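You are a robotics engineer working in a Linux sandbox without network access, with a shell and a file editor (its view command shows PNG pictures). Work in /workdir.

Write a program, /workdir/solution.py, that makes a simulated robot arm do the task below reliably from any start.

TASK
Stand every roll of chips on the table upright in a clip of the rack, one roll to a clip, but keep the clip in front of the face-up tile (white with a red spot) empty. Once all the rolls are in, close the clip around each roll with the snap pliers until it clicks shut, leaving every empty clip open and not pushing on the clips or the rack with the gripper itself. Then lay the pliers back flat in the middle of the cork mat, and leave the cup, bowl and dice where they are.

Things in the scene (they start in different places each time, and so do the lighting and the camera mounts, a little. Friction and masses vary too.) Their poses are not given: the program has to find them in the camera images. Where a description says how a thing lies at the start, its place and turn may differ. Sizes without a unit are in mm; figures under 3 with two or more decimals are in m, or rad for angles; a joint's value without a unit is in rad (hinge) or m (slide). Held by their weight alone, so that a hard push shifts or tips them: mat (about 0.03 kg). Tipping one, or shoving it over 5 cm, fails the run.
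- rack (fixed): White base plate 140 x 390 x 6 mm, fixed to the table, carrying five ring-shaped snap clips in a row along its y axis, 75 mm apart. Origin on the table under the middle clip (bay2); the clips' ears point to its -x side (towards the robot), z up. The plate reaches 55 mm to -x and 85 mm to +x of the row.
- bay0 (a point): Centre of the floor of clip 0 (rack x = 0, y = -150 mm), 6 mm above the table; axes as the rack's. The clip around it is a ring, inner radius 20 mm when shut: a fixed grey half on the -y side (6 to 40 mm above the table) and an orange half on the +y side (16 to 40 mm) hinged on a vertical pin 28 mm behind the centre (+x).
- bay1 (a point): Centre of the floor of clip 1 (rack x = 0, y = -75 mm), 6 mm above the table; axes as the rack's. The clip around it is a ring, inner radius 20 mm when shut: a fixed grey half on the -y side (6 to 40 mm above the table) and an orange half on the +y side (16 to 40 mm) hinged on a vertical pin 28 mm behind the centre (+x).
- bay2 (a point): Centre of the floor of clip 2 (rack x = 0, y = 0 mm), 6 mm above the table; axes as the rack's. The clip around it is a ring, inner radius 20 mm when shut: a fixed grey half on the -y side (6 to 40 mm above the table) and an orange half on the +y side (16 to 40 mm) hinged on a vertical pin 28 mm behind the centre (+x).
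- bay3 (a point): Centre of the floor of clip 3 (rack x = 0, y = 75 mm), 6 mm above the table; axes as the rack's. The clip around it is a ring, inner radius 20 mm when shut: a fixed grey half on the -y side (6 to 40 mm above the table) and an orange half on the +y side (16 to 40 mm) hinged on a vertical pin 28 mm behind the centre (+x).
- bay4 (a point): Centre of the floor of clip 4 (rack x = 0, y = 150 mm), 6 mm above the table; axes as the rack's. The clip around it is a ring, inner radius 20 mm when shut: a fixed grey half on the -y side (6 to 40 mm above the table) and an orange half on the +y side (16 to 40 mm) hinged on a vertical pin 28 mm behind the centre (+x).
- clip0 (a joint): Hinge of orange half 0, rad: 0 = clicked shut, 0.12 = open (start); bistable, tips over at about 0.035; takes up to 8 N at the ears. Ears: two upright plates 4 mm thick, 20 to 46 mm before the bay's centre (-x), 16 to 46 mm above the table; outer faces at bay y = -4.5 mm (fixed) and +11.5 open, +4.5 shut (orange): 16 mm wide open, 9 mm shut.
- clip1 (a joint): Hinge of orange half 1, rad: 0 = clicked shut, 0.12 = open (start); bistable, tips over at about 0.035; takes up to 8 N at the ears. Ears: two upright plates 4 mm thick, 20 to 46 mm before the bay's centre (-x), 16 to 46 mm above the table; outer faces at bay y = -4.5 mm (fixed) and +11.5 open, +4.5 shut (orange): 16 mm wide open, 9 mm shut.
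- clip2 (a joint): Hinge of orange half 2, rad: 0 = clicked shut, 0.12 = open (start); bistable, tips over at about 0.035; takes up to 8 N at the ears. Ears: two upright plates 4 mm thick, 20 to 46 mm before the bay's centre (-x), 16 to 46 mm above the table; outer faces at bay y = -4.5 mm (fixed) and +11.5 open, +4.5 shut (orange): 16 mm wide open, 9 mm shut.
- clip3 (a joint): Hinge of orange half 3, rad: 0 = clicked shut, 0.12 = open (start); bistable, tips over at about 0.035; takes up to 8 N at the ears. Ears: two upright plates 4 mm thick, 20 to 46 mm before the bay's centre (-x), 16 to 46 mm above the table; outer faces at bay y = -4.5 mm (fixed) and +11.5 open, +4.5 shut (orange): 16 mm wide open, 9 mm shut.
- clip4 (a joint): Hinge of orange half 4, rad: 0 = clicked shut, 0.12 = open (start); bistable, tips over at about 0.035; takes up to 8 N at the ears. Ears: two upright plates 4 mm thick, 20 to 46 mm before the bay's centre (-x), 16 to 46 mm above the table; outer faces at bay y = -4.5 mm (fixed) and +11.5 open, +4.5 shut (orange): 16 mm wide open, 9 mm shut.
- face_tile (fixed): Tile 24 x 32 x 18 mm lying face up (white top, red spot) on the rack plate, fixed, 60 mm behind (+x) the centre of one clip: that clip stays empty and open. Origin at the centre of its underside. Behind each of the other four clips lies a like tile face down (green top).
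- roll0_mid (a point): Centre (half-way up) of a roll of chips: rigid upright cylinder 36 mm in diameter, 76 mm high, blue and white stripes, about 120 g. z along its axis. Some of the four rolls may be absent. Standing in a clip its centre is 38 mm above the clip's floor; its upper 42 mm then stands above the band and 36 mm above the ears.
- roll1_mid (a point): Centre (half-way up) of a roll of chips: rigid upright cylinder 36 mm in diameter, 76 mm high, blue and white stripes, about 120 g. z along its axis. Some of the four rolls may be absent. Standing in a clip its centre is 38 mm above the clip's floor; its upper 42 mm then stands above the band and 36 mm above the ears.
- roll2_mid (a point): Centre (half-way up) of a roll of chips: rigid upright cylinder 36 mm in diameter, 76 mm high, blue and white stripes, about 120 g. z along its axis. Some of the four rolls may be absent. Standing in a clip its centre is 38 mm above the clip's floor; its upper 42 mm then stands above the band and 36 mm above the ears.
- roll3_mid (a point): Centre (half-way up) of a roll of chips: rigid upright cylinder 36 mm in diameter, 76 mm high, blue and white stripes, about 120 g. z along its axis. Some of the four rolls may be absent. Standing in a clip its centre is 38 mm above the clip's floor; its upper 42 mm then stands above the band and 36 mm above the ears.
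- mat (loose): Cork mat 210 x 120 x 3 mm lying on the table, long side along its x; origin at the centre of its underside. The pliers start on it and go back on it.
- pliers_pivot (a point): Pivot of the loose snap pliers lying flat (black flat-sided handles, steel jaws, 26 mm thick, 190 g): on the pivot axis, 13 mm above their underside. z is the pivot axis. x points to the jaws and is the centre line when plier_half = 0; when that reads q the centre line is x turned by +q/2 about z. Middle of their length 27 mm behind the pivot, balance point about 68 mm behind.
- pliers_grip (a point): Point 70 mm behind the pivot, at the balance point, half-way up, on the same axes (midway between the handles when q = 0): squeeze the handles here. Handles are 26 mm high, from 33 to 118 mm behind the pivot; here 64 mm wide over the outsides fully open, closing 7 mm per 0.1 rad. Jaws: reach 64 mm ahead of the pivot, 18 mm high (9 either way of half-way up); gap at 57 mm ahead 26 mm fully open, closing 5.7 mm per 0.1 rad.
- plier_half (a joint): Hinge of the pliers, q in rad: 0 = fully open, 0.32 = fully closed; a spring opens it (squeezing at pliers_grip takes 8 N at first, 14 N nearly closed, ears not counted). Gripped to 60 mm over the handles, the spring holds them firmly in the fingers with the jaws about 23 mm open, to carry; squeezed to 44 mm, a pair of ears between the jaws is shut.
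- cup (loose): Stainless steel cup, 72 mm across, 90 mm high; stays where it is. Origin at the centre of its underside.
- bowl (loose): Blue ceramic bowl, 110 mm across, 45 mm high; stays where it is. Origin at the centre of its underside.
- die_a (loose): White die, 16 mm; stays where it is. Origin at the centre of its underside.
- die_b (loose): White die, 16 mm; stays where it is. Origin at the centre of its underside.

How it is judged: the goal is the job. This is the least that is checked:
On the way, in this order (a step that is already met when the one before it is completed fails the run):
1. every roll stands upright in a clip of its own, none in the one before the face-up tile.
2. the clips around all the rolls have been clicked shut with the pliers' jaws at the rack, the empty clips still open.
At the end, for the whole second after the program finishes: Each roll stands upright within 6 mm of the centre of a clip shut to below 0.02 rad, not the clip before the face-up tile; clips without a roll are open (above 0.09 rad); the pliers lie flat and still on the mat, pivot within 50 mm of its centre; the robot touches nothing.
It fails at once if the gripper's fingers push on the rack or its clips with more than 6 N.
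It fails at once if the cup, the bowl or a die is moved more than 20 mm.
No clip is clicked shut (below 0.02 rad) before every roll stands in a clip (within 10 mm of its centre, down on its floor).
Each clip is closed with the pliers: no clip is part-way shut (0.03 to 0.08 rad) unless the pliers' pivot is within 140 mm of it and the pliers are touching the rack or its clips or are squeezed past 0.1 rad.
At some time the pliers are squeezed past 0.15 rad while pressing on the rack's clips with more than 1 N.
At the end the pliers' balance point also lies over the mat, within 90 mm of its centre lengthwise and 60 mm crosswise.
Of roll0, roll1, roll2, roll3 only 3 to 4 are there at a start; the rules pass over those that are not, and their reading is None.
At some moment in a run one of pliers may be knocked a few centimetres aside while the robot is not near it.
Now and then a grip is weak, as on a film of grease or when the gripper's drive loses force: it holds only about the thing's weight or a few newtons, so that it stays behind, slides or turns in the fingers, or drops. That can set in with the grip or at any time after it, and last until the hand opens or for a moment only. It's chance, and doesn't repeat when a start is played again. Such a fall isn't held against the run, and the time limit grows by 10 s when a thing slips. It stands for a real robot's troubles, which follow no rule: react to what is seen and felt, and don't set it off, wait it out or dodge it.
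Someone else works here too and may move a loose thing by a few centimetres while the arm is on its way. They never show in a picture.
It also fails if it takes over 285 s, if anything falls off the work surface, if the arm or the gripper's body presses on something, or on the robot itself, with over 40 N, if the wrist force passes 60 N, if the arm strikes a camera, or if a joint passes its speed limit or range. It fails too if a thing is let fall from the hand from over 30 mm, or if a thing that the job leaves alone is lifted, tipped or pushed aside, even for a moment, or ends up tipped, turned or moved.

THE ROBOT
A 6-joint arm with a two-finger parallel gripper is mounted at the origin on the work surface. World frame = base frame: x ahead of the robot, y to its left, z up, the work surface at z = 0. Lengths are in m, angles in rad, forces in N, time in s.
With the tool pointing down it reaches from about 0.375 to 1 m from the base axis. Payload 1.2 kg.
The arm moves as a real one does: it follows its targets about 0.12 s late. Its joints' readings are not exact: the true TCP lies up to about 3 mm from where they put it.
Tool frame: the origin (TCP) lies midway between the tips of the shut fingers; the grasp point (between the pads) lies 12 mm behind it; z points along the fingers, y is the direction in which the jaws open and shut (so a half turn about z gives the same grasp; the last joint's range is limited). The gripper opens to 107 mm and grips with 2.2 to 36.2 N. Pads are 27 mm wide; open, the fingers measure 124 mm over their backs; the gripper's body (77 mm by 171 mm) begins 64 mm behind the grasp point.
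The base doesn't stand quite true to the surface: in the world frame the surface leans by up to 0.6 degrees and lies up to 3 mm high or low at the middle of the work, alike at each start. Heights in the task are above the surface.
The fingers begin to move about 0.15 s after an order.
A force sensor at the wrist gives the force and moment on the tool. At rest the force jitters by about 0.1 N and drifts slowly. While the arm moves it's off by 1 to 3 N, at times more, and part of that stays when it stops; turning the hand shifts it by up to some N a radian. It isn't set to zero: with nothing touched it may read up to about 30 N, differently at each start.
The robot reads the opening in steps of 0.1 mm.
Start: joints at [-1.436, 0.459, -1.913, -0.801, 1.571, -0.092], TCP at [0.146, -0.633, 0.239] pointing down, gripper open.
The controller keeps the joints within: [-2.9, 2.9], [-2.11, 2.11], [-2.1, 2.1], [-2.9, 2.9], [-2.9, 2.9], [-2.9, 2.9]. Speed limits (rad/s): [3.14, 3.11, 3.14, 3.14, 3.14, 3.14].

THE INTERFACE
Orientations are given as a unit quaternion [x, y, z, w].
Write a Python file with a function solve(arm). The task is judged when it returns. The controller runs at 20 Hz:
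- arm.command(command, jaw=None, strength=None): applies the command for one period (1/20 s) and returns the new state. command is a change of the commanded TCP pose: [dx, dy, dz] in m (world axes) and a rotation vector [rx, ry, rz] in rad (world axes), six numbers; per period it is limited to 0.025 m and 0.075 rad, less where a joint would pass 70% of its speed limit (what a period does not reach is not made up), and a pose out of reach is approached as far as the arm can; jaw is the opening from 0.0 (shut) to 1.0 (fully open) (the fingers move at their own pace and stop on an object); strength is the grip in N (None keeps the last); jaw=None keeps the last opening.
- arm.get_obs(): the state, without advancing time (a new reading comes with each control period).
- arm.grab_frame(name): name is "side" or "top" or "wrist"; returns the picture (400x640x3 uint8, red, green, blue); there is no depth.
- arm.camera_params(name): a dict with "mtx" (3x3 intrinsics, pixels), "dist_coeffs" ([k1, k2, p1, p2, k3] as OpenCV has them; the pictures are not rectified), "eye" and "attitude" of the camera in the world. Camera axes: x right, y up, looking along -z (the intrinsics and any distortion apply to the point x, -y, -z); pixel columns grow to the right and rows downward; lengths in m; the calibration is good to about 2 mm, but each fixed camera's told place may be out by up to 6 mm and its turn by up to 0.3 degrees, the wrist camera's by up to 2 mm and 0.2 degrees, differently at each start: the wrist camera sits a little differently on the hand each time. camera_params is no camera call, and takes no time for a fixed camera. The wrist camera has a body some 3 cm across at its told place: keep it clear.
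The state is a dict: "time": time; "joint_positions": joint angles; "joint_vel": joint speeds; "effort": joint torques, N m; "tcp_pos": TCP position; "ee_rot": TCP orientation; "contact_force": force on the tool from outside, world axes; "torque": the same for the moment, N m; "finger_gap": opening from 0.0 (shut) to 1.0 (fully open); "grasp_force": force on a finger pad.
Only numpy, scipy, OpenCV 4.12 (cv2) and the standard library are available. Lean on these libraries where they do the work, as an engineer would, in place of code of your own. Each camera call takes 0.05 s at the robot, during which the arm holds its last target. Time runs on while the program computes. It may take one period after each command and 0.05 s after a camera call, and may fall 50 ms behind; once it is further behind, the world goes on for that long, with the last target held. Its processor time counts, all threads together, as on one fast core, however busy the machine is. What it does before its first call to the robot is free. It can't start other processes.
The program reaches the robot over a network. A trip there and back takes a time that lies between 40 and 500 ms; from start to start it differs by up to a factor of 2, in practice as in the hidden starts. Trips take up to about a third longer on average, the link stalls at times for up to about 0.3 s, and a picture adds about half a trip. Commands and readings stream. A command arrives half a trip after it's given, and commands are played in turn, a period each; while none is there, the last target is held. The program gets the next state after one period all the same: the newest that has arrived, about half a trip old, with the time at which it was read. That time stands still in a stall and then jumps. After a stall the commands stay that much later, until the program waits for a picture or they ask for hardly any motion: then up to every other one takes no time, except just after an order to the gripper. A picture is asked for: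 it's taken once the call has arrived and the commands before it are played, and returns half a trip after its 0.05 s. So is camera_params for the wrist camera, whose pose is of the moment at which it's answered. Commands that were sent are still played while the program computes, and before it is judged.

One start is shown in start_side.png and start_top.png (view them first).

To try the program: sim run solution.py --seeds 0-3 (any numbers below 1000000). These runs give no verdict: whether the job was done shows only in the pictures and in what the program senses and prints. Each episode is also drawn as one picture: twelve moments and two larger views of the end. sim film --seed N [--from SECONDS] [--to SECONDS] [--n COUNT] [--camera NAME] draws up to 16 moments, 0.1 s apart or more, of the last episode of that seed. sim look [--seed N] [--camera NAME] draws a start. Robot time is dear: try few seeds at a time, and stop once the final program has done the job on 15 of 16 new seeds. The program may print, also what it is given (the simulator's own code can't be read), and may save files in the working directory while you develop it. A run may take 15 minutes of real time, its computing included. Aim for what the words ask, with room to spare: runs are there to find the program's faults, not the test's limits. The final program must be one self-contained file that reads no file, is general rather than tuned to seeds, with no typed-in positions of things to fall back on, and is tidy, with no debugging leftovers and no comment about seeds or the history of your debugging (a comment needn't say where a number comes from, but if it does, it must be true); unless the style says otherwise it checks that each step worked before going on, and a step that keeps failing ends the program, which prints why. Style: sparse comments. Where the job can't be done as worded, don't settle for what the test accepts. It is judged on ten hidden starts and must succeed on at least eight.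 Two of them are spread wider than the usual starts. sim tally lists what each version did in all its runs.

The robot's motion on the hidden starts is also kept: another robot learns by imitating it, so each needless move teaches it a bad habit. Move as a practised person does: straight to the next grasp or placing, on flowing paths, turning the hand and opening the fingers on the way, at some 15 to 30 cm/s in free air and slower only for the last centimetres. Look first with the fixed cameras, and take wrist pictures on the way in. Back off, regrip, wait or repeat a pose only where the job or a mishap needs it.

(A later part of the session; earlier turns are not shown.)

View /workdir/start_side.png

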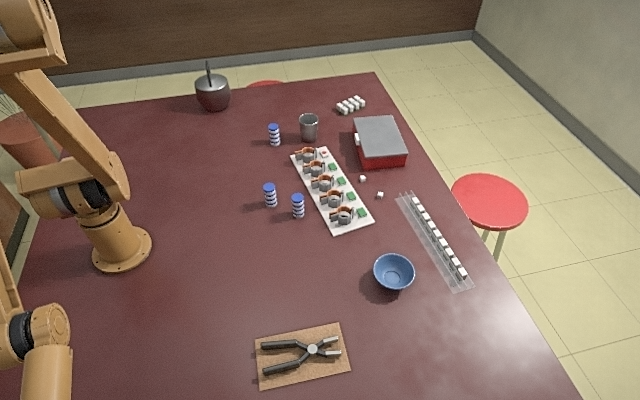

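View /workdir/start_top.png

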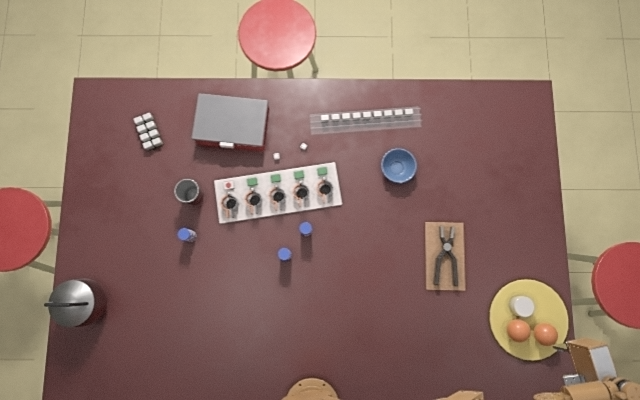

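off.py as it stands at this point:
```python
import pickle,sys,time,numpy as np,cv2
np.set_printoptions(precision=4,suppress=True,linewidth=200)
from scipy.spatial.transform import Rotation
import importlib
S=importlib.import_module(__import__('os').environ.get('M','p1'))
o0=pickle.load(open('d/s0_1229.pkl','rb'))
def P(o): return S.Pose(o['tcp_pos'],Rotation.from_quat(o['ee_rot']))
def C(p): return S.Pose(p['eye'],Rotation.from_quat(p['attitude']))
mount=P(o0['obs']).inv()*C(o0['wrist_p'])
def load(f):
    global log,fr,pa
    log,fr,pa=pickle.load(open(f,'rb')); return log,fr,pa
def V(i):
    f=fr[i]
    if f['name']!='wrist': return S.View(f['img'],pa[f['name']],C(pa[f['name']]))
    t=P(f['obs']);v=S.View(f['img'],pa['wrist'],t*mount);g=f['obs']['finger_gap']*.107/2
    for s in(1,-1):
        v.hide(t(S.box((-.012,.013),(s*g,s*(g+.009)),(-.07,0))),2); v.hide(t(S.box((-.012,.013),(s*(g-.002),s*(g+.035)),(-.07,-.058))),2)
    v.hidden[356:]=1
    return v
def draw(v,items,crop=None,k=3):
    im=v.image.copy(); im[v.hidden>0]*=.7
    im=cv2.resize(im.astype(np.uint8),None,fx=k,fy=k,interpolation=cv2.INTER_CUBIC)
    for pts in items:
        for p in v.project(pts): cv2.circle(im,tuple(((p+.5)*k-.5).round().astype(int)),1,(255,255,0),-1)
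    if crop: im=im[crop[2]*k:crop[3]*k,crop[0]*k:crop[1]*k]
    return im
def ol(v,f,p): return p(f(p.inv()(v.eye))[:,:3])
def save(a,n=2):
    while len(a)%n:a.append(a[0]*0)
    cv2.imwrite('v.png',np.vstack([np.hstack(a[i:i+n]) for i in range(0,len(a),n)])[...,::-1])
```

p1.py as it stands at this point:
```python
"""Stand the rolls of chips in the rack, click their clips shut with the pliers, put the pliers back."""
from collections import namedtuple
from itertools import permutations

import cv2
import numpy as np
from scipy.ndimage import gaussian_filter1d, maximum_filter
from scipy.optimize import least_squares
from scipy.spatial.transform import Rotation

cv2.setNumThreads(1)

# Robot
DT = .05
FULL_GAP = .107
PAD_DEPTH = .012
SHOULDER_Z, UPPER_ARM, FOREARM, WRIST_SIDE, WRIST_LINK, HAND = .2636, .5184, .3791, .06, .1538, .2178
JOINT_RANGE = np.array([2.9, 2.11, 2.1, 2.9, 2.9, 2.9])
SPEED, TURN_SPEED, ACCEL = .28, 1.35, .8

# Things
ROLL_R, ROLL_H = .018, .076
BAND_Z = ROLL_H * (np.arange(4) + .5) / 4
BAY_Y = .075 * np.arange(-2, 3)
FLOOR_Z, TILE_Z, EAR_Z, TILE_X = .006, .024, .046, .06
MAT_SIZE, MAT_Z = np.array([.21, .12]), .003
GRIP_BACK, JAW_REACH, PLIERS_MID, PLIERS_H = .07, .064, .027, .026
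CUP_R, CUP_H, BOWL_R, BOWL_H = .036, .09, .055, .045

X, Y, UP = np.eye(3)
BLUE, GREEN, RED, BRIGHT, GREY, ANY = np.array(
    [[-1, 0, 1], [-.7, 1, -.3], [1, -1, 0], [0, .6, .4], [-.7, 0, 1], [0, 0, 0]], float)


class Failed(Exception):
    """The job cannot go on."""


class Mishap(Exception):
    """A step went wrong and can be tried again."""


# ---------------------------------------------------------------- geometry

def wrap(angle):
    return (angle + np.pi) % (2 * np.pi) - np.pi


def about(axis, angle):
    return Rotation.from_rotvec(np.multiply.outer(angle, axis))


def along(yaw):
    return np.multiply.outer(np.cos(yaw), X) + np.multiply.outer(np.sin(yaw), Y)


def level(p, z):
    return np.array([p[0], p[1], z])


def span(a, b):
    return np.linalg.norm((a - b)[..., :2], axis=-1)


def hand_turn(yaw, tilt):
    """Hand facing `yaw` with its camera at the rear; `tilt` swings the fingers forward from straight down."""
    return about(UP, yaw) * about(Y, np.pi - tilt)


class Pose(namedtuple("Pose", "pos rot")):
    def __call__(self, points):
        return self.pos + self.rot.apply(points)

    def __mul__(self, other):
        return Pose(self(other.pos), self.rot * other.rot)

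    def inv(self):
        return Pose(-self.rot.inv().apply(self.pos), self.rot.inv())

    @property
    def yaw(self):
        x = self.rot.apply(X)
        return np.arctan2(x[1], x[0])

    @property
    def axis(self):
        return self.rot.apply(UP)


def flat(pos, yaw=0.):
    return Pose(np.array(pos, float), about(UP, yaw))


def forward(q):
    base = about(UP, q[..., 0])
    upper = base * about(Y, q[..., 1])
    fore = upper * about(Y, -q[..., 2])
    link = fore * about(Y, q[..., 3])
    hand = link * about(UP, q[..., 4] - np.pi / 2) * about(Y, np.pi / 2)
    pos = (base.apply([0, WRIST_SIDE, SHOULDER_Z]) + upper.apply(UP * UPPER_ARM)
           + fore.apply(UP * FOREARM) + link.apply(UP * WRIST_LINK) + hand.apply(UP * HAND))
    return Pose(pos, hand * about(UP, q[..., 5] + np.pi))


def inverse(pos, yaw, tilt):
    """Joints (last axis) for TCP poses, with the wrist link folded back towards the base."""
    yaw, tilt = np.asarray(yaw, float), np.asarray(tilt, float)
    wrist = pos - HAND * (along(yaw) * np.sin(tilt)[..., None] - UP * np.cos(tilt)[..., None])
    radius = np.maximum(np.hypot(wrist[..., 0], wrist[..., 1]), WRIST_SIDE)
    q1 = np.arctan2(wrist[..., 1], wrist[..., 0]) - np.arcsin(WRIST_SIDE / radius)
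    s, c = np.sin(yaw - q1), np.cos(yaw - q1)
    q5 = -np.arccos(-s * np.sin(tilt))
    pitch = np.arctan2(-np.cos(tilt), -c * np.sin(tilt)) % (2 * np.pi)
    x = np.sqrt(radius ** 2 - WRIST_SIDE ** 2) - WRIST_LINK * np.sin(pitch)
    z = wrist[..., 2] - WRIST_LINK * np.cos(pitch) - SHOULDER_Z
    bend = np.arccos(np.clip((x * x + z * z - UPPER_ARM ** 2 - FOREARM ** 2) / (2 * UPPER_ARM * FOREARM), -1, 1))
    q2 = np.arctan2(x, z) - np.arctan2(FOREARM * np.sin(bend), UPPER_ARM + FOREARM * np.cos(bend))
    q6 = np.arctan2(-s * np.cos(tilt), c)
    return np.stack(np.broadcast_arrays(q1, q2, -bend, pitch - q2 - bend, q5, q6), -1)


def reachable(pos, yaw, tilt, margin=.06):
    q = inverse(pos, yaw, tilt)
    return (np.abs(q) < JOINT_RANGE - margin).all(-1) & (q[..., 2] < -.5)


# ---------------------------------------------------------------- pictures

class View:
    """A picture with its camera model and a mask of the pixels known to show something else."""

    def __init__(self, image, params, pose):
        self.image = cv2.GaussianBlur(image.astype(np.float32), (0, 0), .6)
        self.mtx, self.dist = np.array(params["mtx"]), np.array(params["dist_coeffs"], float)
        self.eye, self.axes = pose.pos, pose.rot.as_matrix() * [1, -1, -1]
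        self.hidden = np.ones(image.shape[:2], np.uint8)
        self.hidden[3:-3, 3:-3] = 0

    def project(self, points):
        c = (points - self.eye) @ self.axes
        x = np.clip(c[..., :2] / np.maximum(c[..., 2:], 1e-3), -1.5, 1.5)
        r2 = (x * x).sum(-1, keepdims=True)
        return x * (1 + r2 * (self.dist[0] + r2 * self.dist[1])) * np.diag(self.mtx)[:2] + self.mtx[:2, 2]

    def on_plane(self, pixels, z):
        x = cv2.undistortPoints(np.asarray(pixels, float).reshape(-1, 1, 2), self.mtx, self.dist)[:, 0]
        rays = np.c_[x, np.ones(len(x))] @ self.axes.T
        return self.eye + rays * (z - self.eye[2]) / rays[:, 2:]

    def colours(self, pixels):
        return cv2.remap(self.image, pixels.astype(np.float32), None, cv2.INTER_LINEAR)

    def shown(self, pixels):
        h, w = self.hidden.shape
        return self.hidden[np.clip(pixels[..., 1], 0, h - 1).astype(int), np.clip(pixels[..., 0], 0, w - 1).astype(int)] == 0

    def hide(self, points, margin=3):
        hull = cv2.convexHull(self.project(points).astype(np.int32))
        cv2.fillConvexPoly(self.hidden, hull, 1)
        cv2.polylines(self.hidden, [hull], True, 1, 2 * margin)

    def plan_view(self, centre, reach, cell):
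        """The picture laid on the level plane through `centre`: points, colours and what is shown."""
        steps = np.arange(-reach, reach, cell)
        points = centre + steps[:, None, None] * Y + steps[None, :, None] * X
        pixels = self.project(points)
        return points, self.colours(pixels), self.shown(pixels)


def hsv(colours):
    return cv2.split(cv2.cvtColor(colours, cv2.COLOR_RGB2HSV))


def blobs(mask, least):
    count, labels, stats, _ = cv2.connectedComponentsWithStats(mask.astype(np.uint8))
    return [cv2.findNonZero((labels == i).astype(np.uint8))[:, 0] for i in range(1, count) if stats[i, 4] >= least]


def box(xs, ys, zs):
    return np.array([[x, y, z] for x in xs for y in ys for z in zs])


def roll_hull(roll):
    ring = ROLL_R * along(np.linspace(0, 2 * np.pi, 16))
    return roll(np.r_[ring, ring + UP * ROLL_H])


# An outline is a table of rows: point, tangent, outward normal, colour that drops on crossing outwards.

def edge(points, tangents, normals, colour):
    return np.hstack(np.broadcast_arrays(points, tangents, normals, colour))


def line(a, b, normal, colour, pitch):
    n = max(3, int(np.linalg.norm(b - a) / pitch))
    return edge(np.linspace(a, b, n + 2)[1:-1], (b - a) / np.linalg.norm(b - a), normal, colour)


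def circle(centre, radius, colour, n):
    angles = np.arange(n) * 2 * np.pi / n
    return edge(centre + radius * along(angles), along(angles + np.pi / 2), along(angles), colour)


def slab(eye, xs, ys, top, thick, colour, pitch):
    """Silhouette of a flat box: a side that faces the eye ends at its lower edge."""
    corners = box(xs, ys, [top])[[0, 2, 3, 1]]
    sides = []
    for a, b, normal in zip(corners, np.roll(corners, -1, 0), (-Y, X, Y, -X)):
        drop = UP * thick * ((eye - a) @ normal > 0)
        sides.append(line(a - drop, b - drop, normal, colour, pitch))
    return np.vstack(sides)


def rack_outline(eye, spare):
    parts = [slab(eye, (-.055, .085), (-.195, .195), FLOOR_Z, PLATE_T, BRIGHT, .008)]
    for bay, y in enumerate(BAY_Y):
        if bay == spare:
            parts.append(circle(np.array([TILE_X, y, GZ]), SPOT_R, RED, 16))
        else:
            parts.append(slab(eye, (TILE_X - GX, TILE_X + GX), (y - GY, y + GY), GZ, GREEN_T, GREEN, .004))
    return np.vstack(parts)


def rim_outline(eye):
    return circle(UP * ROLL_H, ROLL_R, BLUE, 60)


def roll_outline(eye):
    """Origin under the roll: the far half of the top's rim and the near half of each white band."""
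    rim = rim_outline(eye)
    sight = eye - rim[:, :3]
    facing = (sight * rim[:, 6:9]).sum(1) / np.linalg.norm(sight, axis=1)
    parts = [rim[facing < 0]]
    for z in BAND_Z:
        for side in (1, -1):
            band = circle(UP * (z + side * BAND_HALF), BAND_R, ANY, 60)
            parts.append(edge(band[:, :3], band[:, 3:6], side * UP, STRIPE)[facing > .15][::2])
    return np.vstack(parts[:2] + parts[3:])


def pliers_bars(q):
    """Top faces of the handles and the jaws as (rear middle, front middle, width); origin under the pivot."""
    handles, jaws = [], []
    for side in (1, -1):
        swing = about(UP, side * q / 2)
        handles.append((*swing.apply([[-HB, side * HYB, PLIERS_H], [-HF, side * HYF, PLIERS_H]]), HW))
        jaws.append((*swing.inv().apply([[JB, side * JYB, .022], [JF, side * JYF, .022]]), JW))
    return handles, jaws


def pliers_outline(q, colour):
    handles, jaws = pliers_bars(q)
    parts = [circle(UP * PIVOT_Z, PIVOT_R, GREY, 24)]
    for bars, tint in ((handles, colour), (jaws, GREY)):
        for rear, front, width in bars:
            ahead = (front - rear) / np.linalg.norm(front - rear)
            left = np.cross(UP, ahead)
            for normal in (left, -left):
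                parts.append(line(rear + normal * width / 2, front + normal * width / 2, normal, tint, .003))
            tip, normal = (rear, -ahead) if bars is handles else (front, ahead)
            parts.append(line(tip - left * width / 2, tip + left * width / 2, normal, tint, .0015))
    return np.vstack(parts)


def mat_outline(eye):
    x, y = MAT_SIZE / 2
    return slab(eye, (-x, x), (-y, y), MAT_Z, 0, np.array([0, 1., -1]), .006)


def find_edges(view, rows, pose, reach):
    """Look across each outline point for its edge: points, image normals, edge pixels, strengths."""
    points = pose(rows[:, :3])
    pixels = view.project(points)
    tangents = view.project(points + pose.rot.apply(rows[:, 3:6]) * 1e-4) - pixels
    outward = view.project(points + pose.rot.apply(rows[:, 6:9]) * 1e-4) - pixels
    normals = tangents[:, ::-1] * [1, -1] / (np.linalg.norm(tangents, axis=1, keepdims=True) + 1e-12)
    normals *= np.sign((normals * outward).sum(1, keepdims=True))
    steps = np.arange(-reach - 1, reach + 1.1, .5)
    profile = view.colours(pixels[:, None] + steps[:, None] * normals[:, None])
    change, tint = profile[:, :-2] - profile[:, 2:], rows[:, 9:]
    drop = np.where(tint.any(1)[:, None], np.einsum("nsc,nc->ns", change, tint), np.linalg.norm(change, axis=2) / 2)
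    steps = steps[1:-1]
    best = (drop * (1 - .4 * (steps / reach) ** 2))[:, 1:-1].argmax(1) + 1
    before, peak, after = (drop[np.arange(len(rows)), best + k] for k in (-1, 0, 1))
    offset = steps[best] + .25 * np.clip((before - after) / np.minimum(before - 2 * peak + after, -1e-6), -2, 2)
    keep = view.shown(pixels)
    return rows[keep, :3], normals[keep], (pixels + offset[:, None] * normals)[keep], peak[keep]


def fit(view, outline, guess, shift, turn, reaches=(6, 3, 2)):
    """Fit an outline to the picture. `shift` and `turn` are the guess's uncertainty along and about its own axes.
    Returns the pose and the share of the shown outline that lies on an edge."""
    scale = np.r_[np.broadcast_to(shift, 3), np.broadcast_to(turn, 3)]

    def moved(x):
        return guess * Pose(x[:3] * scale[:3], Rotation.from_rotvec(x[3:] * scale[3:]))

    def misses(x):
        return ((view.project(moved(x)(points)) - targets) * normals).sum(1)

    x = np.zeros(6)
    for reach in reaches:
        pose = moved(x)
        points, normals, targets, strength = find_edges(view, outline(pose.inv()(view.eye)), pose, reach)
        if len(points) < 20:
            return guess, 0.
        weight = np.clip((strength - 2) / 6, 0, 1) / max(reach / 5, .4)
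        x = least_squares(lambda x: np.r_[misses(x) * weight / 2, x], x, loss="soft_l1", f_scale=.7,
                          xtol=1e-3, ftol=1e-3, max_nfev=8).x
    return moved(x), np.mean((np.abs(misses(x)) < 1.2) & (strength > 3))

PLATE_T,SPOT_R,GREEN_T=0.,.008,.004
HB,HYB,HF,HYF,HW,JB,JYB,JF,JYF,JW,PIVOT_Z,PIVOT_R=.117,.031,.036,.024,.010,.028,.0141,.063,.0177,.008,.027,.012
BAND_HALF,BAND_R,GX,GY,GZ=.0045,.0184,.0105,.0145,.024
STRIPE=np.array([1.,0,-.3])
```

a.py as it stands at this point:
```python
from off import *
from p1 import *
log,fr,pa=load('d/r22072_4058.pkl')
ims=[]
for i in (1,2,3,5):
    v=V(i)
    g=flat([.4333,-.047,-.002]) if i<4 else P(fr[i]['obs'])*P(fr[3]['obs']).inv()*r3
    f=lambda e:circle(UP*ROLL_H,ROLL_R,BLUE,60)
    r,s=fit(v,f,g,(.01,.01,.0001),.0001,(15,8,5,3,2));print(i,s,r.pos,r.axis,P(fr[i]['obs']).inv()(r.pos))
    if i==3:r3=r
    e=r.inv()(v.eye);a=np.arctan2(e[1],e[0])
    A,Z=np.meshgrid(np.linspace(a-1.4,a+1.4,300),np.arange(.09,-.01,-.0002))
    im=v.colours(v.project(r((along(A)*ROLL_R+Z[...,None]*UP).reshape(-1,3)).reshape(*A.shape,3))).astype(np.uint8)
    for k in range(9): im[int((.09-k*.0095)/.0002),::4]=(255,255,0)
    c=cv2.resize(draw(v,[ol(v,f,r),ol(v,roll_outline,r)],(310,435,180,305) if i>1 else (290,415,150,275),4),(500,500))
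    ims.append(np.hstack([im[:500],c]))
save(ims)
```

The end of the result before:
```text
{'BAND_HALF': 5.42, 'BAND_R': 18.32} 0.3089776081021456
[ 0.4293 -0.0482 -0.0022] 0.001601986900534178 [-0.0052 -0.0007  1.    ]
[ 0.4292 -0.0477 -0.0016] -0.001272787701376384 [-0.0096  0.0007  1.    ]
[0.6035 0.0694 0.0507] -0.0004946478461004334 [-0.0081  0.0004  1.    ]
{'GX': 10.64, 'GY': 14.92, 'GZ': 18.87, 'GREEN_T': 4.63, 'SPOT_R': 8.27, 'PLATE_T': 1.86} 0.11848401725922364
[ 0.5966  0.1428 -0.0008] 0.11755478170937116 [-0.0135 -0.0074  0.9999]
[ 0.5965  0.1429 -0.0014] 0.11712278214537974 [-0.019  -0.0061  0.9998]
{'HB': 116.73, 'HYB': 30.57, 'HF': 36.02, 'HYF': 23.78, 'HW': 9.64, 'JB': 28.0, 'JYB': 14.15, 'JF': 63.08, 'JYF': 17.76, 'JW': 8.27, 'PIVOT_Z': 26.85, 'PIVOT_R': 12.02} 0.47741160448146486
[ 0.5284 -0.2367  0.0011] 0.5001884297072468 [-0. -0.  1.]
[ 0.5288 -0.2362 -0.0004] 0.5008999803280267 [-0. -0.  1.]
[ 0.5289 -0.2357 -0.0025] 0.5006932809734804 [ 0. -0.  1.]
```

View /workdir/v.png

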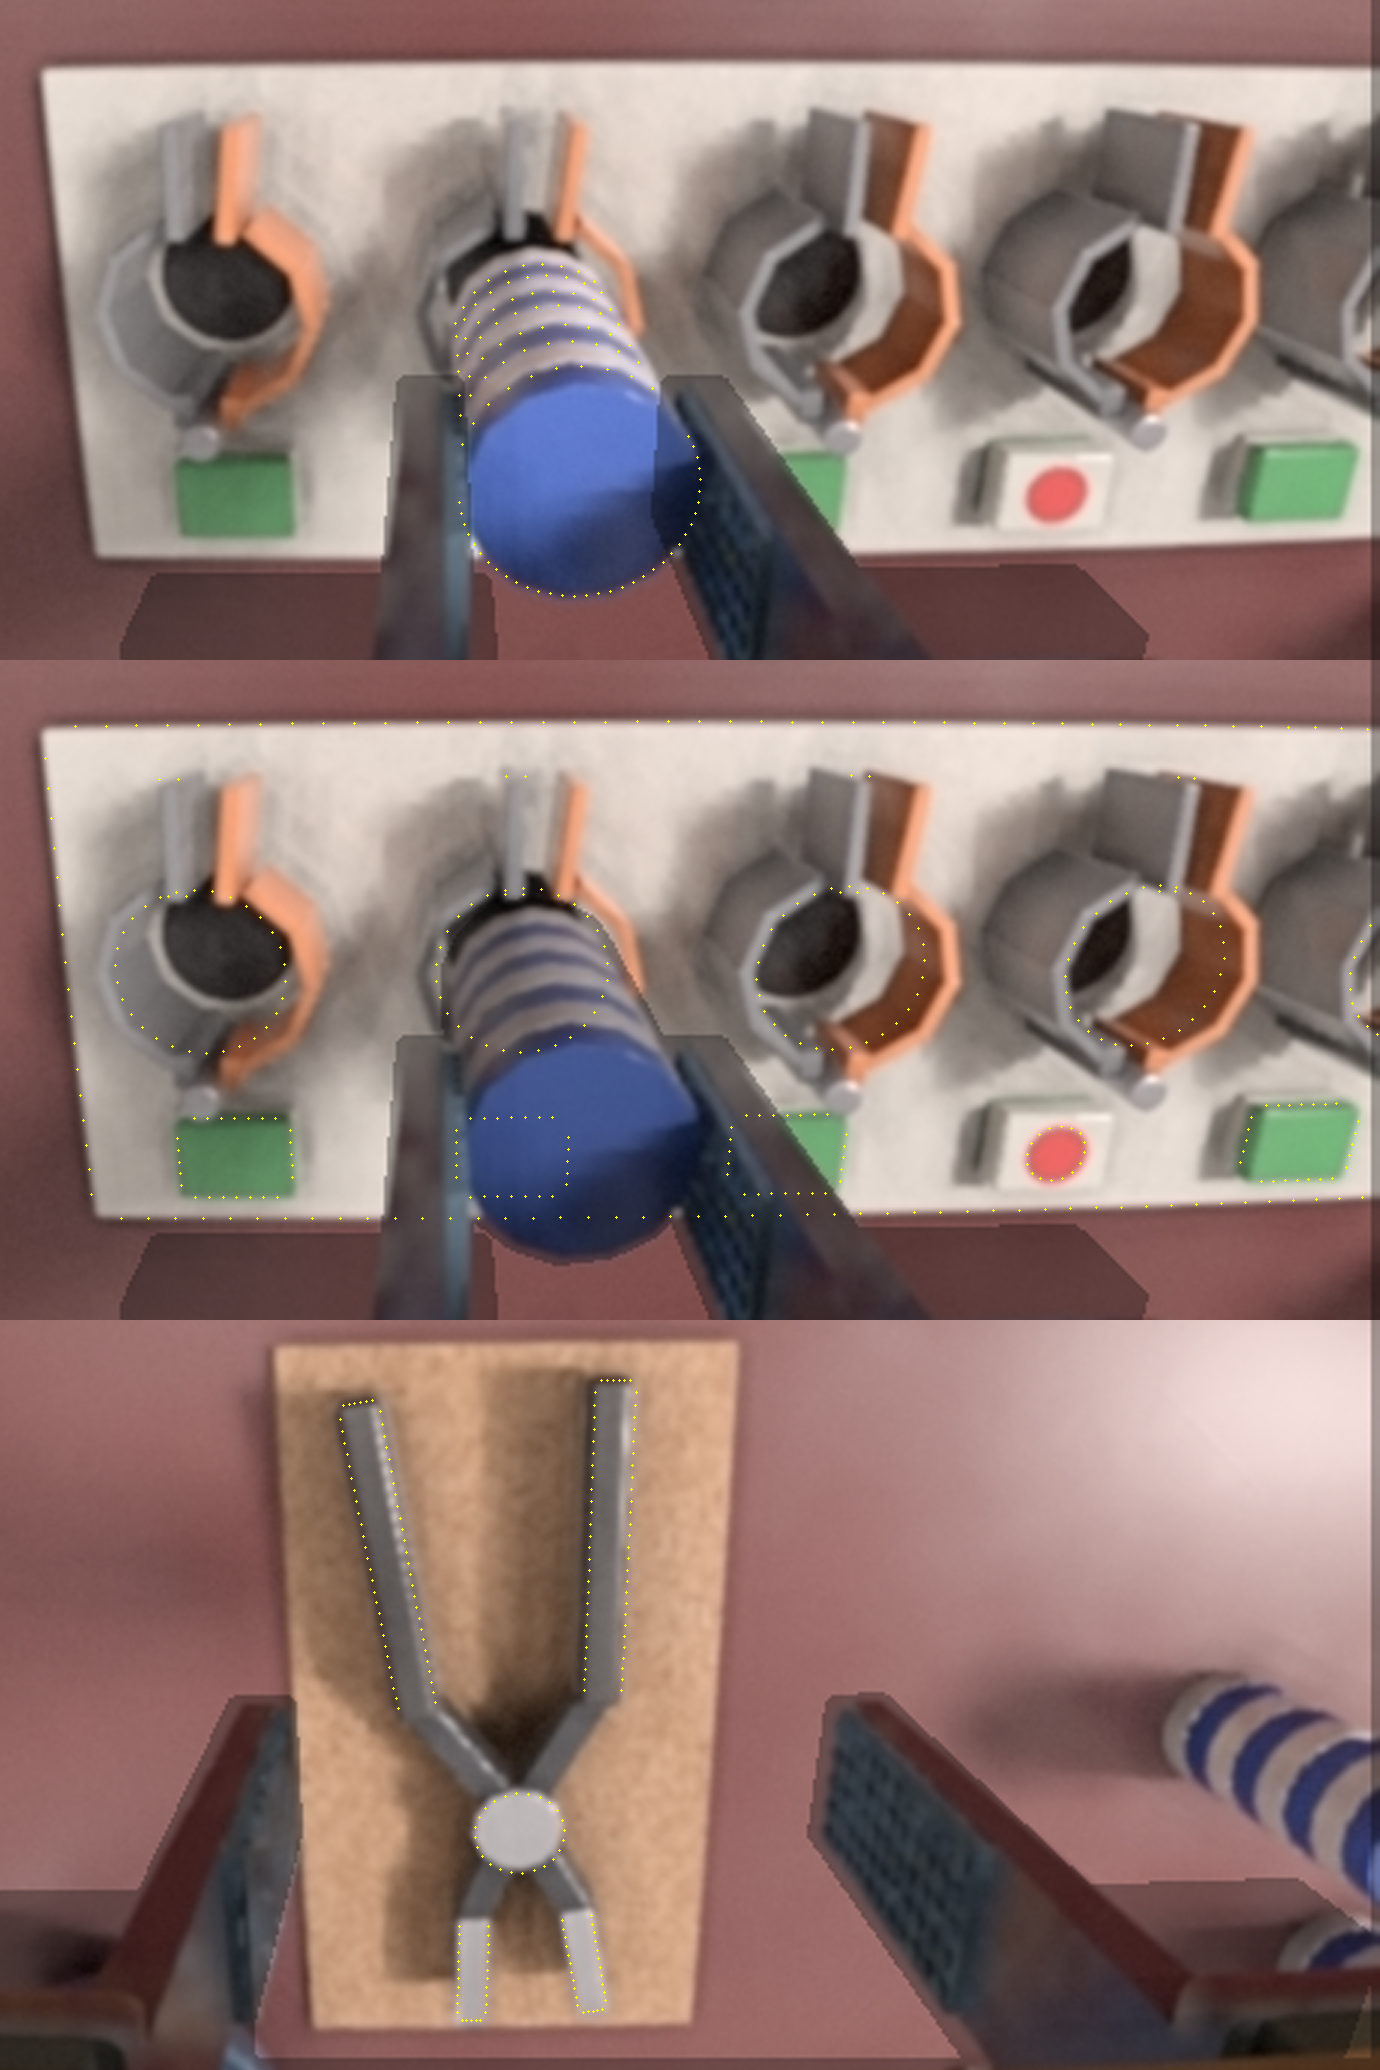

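```bash
cd /workdir; python3 - <<'E'
s=open('p1.py').read()
s=s[:s.index('# An outline is a table')]
s=s.replace("FLOOR_Z, TILE_Z, EAR_Z, TILE_X = .006, .024, .046, .06","FLOOR_Z, EAR_Z, TILE_X = .006, .046, .06")
s=s.replace('''BLUE, GREEN, RED, BRIGHT, GREY, ANY = np.array(
    [[-1, 0, 1], [-.7, 1, -.3], [1, -1, 0], [0, .6, .4], [-.7, 0, 1], [0, 0, 0]], float)''',
'''BLUE, GREEN, RED, ORANGE, CORK = np.array([[-1, 0, 1], [-.7, 1, -.3], [1, -1, 0], [1, 0, -1], [0, 1, -1]], float)
BRIGHT, GREY, STRIPE, ANY = np.array([[0, .6, .4], [-.7, 0, 1], [1, 0, -.3], [0, 0, 0]], float)''')
a=s.index('def blobs');b=s.index('def box');s=s[:a]+s[b:]
s+='''# An outline is a table of rows: point, tangent, outward normal, colour that drops on crossing outwards.

def edge(points, tangents, normals, colour):
    return np.hstack(np.broadcast_arrays(points, tangents, normals, colour))


def line(a, b, normal, colour, n):
    return edge(np.linspace(a, b, n + 2)[1:-1], (b - a) / np.linalg.norm(b - a), normal, colour)


def circle(centre, radius, colour, n):
    angles = np.arange(n) * 2 * np.pi / n
    return edge(centre + radius * along(angles), along(angles + np.pi / 2), along(angles), colour)


def slab(eye, xs, ys, top, thick, colour, counts):
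    """Silhouette of a flat box: a side that faces the eye ends at its lower edge."""
    corners = box(xs, ys, [top])[[0, 2, 3, 1]]
    sides = []
    for a, b, normal, n in zip(corners, np.roll(corners, -1, 0), (-Y, X, Y, -X), counts * 2):
        drop = UP * thick * ((eye - a) @ normal > 0)
        sides.append(line(a - drop, b - drop, normal, colour, n))
    return np.vstack(sides)


def ear_outline(eye, y, hinge):
    """Top of a clip's orange ear, without the edges that merge with its own sides."""
    ear = flat([.028, y, 0], -hinge)
    rows = slab(-UP, (-.074, -.048), (.0005, .0045), EAR_Z, 0, ORANGE, (6, 2))
    rows = edge(ear(rows[:, :3]), ear.rot.apply(rows[:, 3:6]), ear.rot.apply(rows[:, 6:9]), ORANGE)
    sight = eye - rows[:, :3]
    return rows[(sight * rows[:, 6:9]).sum(1) < .01 * np.linalg.norm(sight, axis=1)]


def rack_outline(eye, spare):
    parts = [slab(eye, (-.055, .085), (-.195, .195), FLOOR_Z, PLATE_T, BRIGHT, (16, 40))]
    for bay, y in enumerate(BAY_Y):
        parts.append(ear_outline(eye, y, .12))
        if bay == spare:
            parts.append(circle(np.array([TILE_X, y, SZ]), SPOT_R, RED, 16))
        else:
            parts.append(slab(eye, (TILE_X - GX, TILE_X + GX), (y - GY, y + GY), GZ, GREEN_T, GREEN, (5, 6)))
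    return np.vstack(parts)


def rim_outline(eye):
    return circle(UP * ROLL_H, ROLL_R, BLUE, 60)


def roll_outline(eye):
    """Origin under the roll: the white bands where they face the eye and the blue silhouette between them."""
    rim = rim_outline(eye)
    sight = eye - rim[:, :3]
    facing = (sight * rim[:, 6:9]).sum(1) / np.linalg.norm(sight, axis=1)
    parts = [rim[facing < 0]] if eye[2] > ROLL_H else []
    for z, side in [(z, side) for z in BAND_Z for side in (-1, 1)][1:]:
        band = circle(UP * (z + side * BAND_HALF), BAND_R, ANY, 60)
        parts.append(edge(band[:, :3], band[:, 3:6], side * UP, STRIPE)[facing > .15][::2])
    if facing.max() > .7:
        graze = np.arccos(ROLL_R / np.hypot(eye[0], eye[1]))
        for normal in along(np.arctan2(eye[1], eye[0]) + np.array([graze, -graze])):
            for z in BAND_Z[:-1] + ROLL_H / 8:
                parts.append(line(normal * ROLL_R + UP * (z - .003), normal * ROLL_R + UP * (z + .003), normal, BLUE, 4))
    return np.vstack(parts)


def pliers_bars(q):
    """Top faces of the handles and the jaws as (rear middle, front middle, width); origin under the pivot."""
    handles, jaws = [], []
    for side in (1, -1):
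        swing = about(UP, side * q / 2)
        handles.append((*swing.apply([[-HB, side * HYB, PLIERS_H], [-HF, side * HYF, PLIERS_H]]), HW))
        jaws.append((*swing.inv().apply([[JB, side * JYB, .022], [JF, side * JYF, .022]]), JW))
    return handles, jaws


def pliers_outline(q):
    handles, jaws = pliers_bars(q)
    parts = [circle(UP * PIVOT_Z, PIVOT_R, GREY, 24)]
    for bars, n in ((handles, 24), (jaws, 10)):
        for rear, front, width in bars:
            ahead = (front - rear) / np.linalg.norm(front - rear)
            left = np.cross(UP, ahead)
            for normal in (left, -left):
                parts.append(line(rear + normal * width / 2, front + normal * width / 2, normal, GREY, n))
            tip, normal = (rear, -ahead) if bars is handles else (front, ahead)
            parts.append(line(tip - left * width / 2, tip + left * width / 2, normal, GREY, 5))
    return np.vstack(parts)


def mat_outline(eye):
    x, y = MAT_SIZE / 2
    return slab(eye, (-x, x), (-y, y), MAT_Z, 0, CORK, (30, 18))


'''
o=open('p1.py').read()
s+=o[o.index('def find_edges'):o.index('PLATE_T,SPOT_R,GREEN_T=')]
s+='''
def search(view, centre, reach, cell, features, strokes, yaws, count):
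    """Likeliest places and headings, on the level plane through `centre`, of a pattern of strokes.
    A stroke is (from, to, width, value of each feature)."""
    points, colours, shown = view.plan_view(centre, reach, cell)
    weight = shown.astype(np.float32)
    maps = np.dstack(features(colours)).astype(np.float32)
    around = cv2.blur(weight, (int(.05 / cell) | 1,) * 2) + 1e-3
    means = cv2.blur(maps * weight[..., None], (int(.05 / cell) | 1,) * 2).reshape(maps.shape) / around[..., None]
    maps = (maps - means) * weight[..., None]
    half = int(max(span(end, 0) + width / 2 for *ends, width, _ in strokes for end in ends) / cell) + 1
    maps = cv2.copyMakeBorder(maps, *[half] * 4, cv2.BORDER_CONSTANT)
    scores = []
    for yaw in yaws:
        pattern = np.zeros((2 * half + 1, 2 * half + 1) + maps.shape[2:], np.float32)
        for a, b, width, values in strokes:
            left = np.cross(UP, b - a) / span(a, b) * width / 2
            corners = about(UP, yaw).apply([a + left, b + left, b - left, a - left])[:, :2] / cell + half
            cv2.fillConvexPoly(pattern, np.round(corners * 16).astype(np.int32), values, shift=4)
        scores.append(cv2.matchTemplate(maps, pattern, cv2.TM_CCORR))
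    best, heading = np.max(scores, 0), np.argmax(scores, 0)
    return [(points[i], yaws[heading[i]]) for i in peaks(best, int(.04 / cell))[:count]]


def peaks(score, size):
    rows, cols = np.nonzero((score == maximum_filter(score, size)) & (score > 0))
    return sorted(zip(rows, cols), key=lambda i: -score[i])


def brightness(colours):
    return np.log(colours @ BRIGHT + 20)


def blueness(colours):
    return colours @ BLUE / (colours[..., 0] + colours[..., 2] + 40)


def find_rack(view):
    """The rack's pose and the bay before the face-up tile."""
    strokes = [(X * .015 - Y * .195, X * .015 + Y * .195, .14, (.4, 0))]
    for y in BAY_Y:
        strokes += [(Y * y - X * .014, Y * y + X * .014, .028, (-1, 0)),
                    (Y * y + X * .05, Y * y + X * .074, .03, (0, 1))]
    (pos, yaw), = search(view, WORK_CENTRE + UP * .012, WORK_REACH, .006,
                         lambda c: (brightness(c), np.clip(c @ GREEN / 20, 0, 1)), strokes, np.arange(-1, 1, .06), 1)
    rack, share = fit(view, lambda eye: rack_outline(eye, None), flat(level(pos, 0), yaw),
                      (.008, .008, .001), (.002, .002, .05), (4, 3, 2))
    tiles = view.colours(view.project(rack(box([TILE_X], BAY_Y, [GZ])))[None])[0]
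    redness = tiles @ RED
    spare = redness.argmax()
    if share < .5 or redness[spare] < 5 or np.delete(redness, spare).max() > 0:
        raise Failed("cannot make out the rack and its face-up tile")
    return rack, spare


def find_mat(view, centre, reach):
    def cork(colours):
        hue, saturation, _ = hsv(colours)
        return [(hue > 16) & (hue < 44) & (saturation > .12)]

    strokes = [(-X * MAT_SIZE[0] / 2, X * MAT_SIZE[0] / 2, MAT_SIZE[1], (1,))]
    fits = [fit(view, mat_outline, flat(pos - UP * MAT_Z, yaw), (.008, .008, .002), (.003, .003, .08), view.reaches(pos))
            for pos, yaw in search(view, centre + UP * MAT_Z, reach, .006, cork, strokes, np.arange(-1.6, 1.6, .13), 2)]
    return surest(fits, .5)


def find_pliers(view, centre, reach):
    handles, jaws = pliers_bars(0)
    strokes = ([(*bar, (1, -.3)) for bar in handles] + [(*bar, (1, .8)) for bar in jaws]
               + [(-X * .011, X * .011, .02, (1, .8))])
    strokes = [(a + X * PLIERS_MID, b + X * PLIERS_MID, width, values) for a, b, width, values in strokes]
    outline = pliers_outline(0)
    places = search(view, centre + UP * PLIERS_H, reach, .003, lambda c: (-6 * np.abs(blueness(c)), brightness(c)),
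                    strokes, np.arange(-np.pi, np.pi, .1), 2)
    return surest([fit(view, lambda eye: outline, flat(pos - UP * PLIERS_H + along(yaw) * PLIERS_MID, yaw),
                       (.005, .005, .002), (.005, .005, .08), view.reaches(pos)) for pos, yaw in places], .55)


def surest(fits, least):
    pose, share = max(fits, key=lambda f: f[1], default=(None, 0))
    return pose if share >= least else None


def find_standing(view, centre, reach):
    """Upright rolls that stand on the level of `centre`, by their blue tops."""
    cell = .002
    points, colours, shown = view.plan_view(centre + UP * ROLL_H, reach, cell)
    hue, saturation, _ = hsv(colours)
    blue = (hue > 216) & (hue < 275) & (saturation > .04) & shown
    depth = cv2.distanceTransform(blue.astype(np.uint8), cv2.DIST_L2, 5) * cell
    rolls = []
    for i in peaks(cv2.GaussianBlur(depth * (depth > .011), (0, 0), 1), 15)[:10]:
        if depth[i] < .024:
            roll, share = fit(view, rim_outline, flat(points[i] - UP * ROLL_H), (.005, .005, .001), 1e-4, view.reaches(points[i]))
            if share > .65 and all(span(roll.pos, other.pos) > .03 for other in rolls):
                rolls.append(roll)
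    return rolls


def find_lying(view, centre, reach):
    """The likeliest roll lying on its side, or None."""
    strokes = [(-X * ROLL_H / 2, X * ROLL_H / 2, .032, (1, -.5))]
    strokes += [(X * (z - ROLL_H / 2 - .004), X * (z - ROLL_H / 2 + .004), .032, (0, .6)) for z in BAND_Z]
    places = search(view, centre + UP * .03, reach, .0025, lambda c: (np.clip(4 * blueness(c), 0, 1), brightness(c)),
                    strokes, np.arange(-1.6, 1.6, .16), 3)
    guesses = [Pose(view.on_plane(view.project(pos), pos[2] - .012)[0] - along(yaw) * ROLL_H / 2,
                    about(UP, yaw) * about(Y, np.pi / 2)) for pos, yaw in places]
    return surest([fit(view, roll_outline, guess, (.003, .005, .005), (.15, .02, 1e-4), view.reaches(guess.pos))
                   for guess in guesses], .6)


def find_round(view, radius, z):
    """Centre of the clearest circle of this radius at this height."""
    cell = .003
    points, colours, _ = view.plan_view(WORK_CENTRE + UP * z, WORK_REACH, cell)
    steps = np.arange(-int(radius / cell) - 3, int(radius / cell) + 4) * cell
    dx, dy = np.meshgrid(steps, steps)
    ring = np.exp(-((np.hypot(dx, dy) - radius) / cell) ** 2)
    gx, gy = (cv2.Sobel(colours, cv2.CV_32F, *order).astype(np.complex64) for order in ((1, 0), (0, 1)))
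    doubled = ((gx + 1j * gy) ** 2).sum(2)
    doubled /= np.abs(doubled) + 40 ** 2
    angle = 2 * np.arctan2(dy, dx)
    score = cv2.filter2D(doubled.real.copy(), -1, ring * np.cos(angle)) + cv2.filter2D(doubled.imag.copy(), -1, ring * np.sin(angle))
    return points[np.unravel_index(score.argmax(), score.shape)]

PLATE_T,SPOT_R,GREEN_T,GX,GY,GZ,SZ=.0015,.0083,.0046,.0106,.0149,.019,.019
HB,HYB,HF,HYF,HW,JB,JYB,JF,JYF,JW,PIVOT_Z,PIVOT_R=.1167,.0306,.036,.0238,.0096,.028,.0141,.063,.0177,.0083,.027,.012
BAND_HALF,BAND_R=.0054,.0183
'''
s=s.replace("X, Y, UP = np.eye(3)","WORK_CENTRE, WORK_REACH = np.array([.5, 0, 0]), .55\n\nX, Y, UP = np.eye(3)")
s=s.replace('''    def plan_view''','''    def reaches(self, point):
        """Shrinking search ranges in pixels for a thing at `point` that is known to some 6 mm."""
        widest = .006 * self.mtx[0, 0] / np.linalg.norm(point - self.eye)
        return np.maximum(np.round([widest + 1, widest / 2, widest / 4]), 2)

    def plan_view''')
open('p1.py','w').write(s)
E
cat > a.py <<'E'
from off import *
from p1 import *
import glob
ims=[]
for f in sorted(glob.glob('d/s*.pkl')):
    d=pickle.load(open(f,'rb'));v=View(d['top'],d['top_p'],C(d['top_p']));T=[time.process_time()]
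    k,sp=find_rack(v);T.append(time.process_time());m=find_mat(v,WORK_CENTRE,WORK_REACH);T.append(time.process_time())
    p=find_pliers(v,m.pos,.13);T.append(time.process_time());rs=find_standing(v,WORK_CENTRE,WORK_REACH);T.append(time.process_time())
    cup=find_round(v,CUP_R,CUP_H);T.append(time.process_time())
    print(sp,len(rs),p is not None and m.inv()(p.pos),np.diff(T))
    ims.append(draw(v,[ol(v,lambda e:rack_outline(e,sp),k)[::2],ol(v,mat_outline,m)[::3],circle(cup,CUP_R,ANY,12)[:,:3]]+([p(pliers_outline(0)[::5,:3])] if p else [])+[ol(v,rim_outline,r)[::8] for r in rs],(140,470,130,320),2))
save(ims,3)
log,fr,pa=load('d/r22072_4058.pkl')
for i in (6,7,8):
    t=time.process_time();p=find_pliers(V(i),np.array([.5,-.25,0]),.13);print(p.pos,p.yaw,time.process_time()-t,find_mat(V(i),np.array([.5,-.25,0]),.15).pos,time.process_time()-t)
for i in (1,4):
    t=time.process_time();print([r.pos for r in find_standing(V(i),np.array([.45,0,0]),.2)],time.process_time()-t)
E
python3 a.py
```

View /workdir/v.png

```text
3 4 [ 0.0221  0.0026 -0.0005] [0.1928 0.038  0.141  0.0857 0.032 ]
1 3 [ 0.0273  0.004  -0.0008] [0.1972 0.0344 0.1466 0.0701 0.0328]
0 4 [ 0.0357 -0.002   0.0001] [0.1817 0.0352 0.1409 0.073  0.032 ]
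1 4 [ 0.028  -0.0051 -0.0005] [0.2035 0.0379 0.1504 0.0725 0.0291]
0 3 [ 0.0215  0.0094 -0.0003] [0.179  0.0354 0.1381 0.0723 0.0296]
1 4 [ 0.0219 -0.0091 -0.0002] [0.1944 0.0377 0.1383 0.0798 0.0292]
0 4 [ 0.0263 -0.0108 -0.0001] [0.1812 0.0352 0.1402 0.0783 0.0322]
4 4 [ 0.0189 -0.0002 -0.0002] [0.2006 0.0396 0.1458 0.0675 0.0346]
0 4 [ 0.0233 -0.0015  0.    ] [0.1893 0.0365 0.1351 0.0656 0.0269]
3 3 [ 0.0236 -0.0065 -0.0008] [0.1638 0.0324 0.1359 0.0561 0.0294]
2 3 [ 0.028  -0.0044 -0.0002] [0.1805 0.0352 0.1433 0.0671 0.0272]
1 4 [ 0.0247 -0.0103 -0.0001] [0.1729 0.0312 0.1328 0.0674 0.0287]
[ 0.5302 -0.2356 -0.0026] 0.4996597673390301 0.1558914800000002 [ 0.5103 -0.2479 -0.0006] 0.19287325400000022
[ 0.5298 -0.2356 -0.0021] 0.4997752074862747 0.1462597059999995 [ 0.51   -0.2477 -0.0013] 0.18668925199999986
[ 0.5294 -0.2355 -0.0037] 0.5020005538651663 0.1477094870000002 [ 0.5097 -0.2473 -0.0019] 0.18273726000000057
[array([ 0.4291, -0.0483, -0.0018])] 0.022921038999999865
[array([0.4782, 0.1621, 0.0106]), array([ 0.4828,  0.0399, -0.0018])] 0.031553471999999694
```

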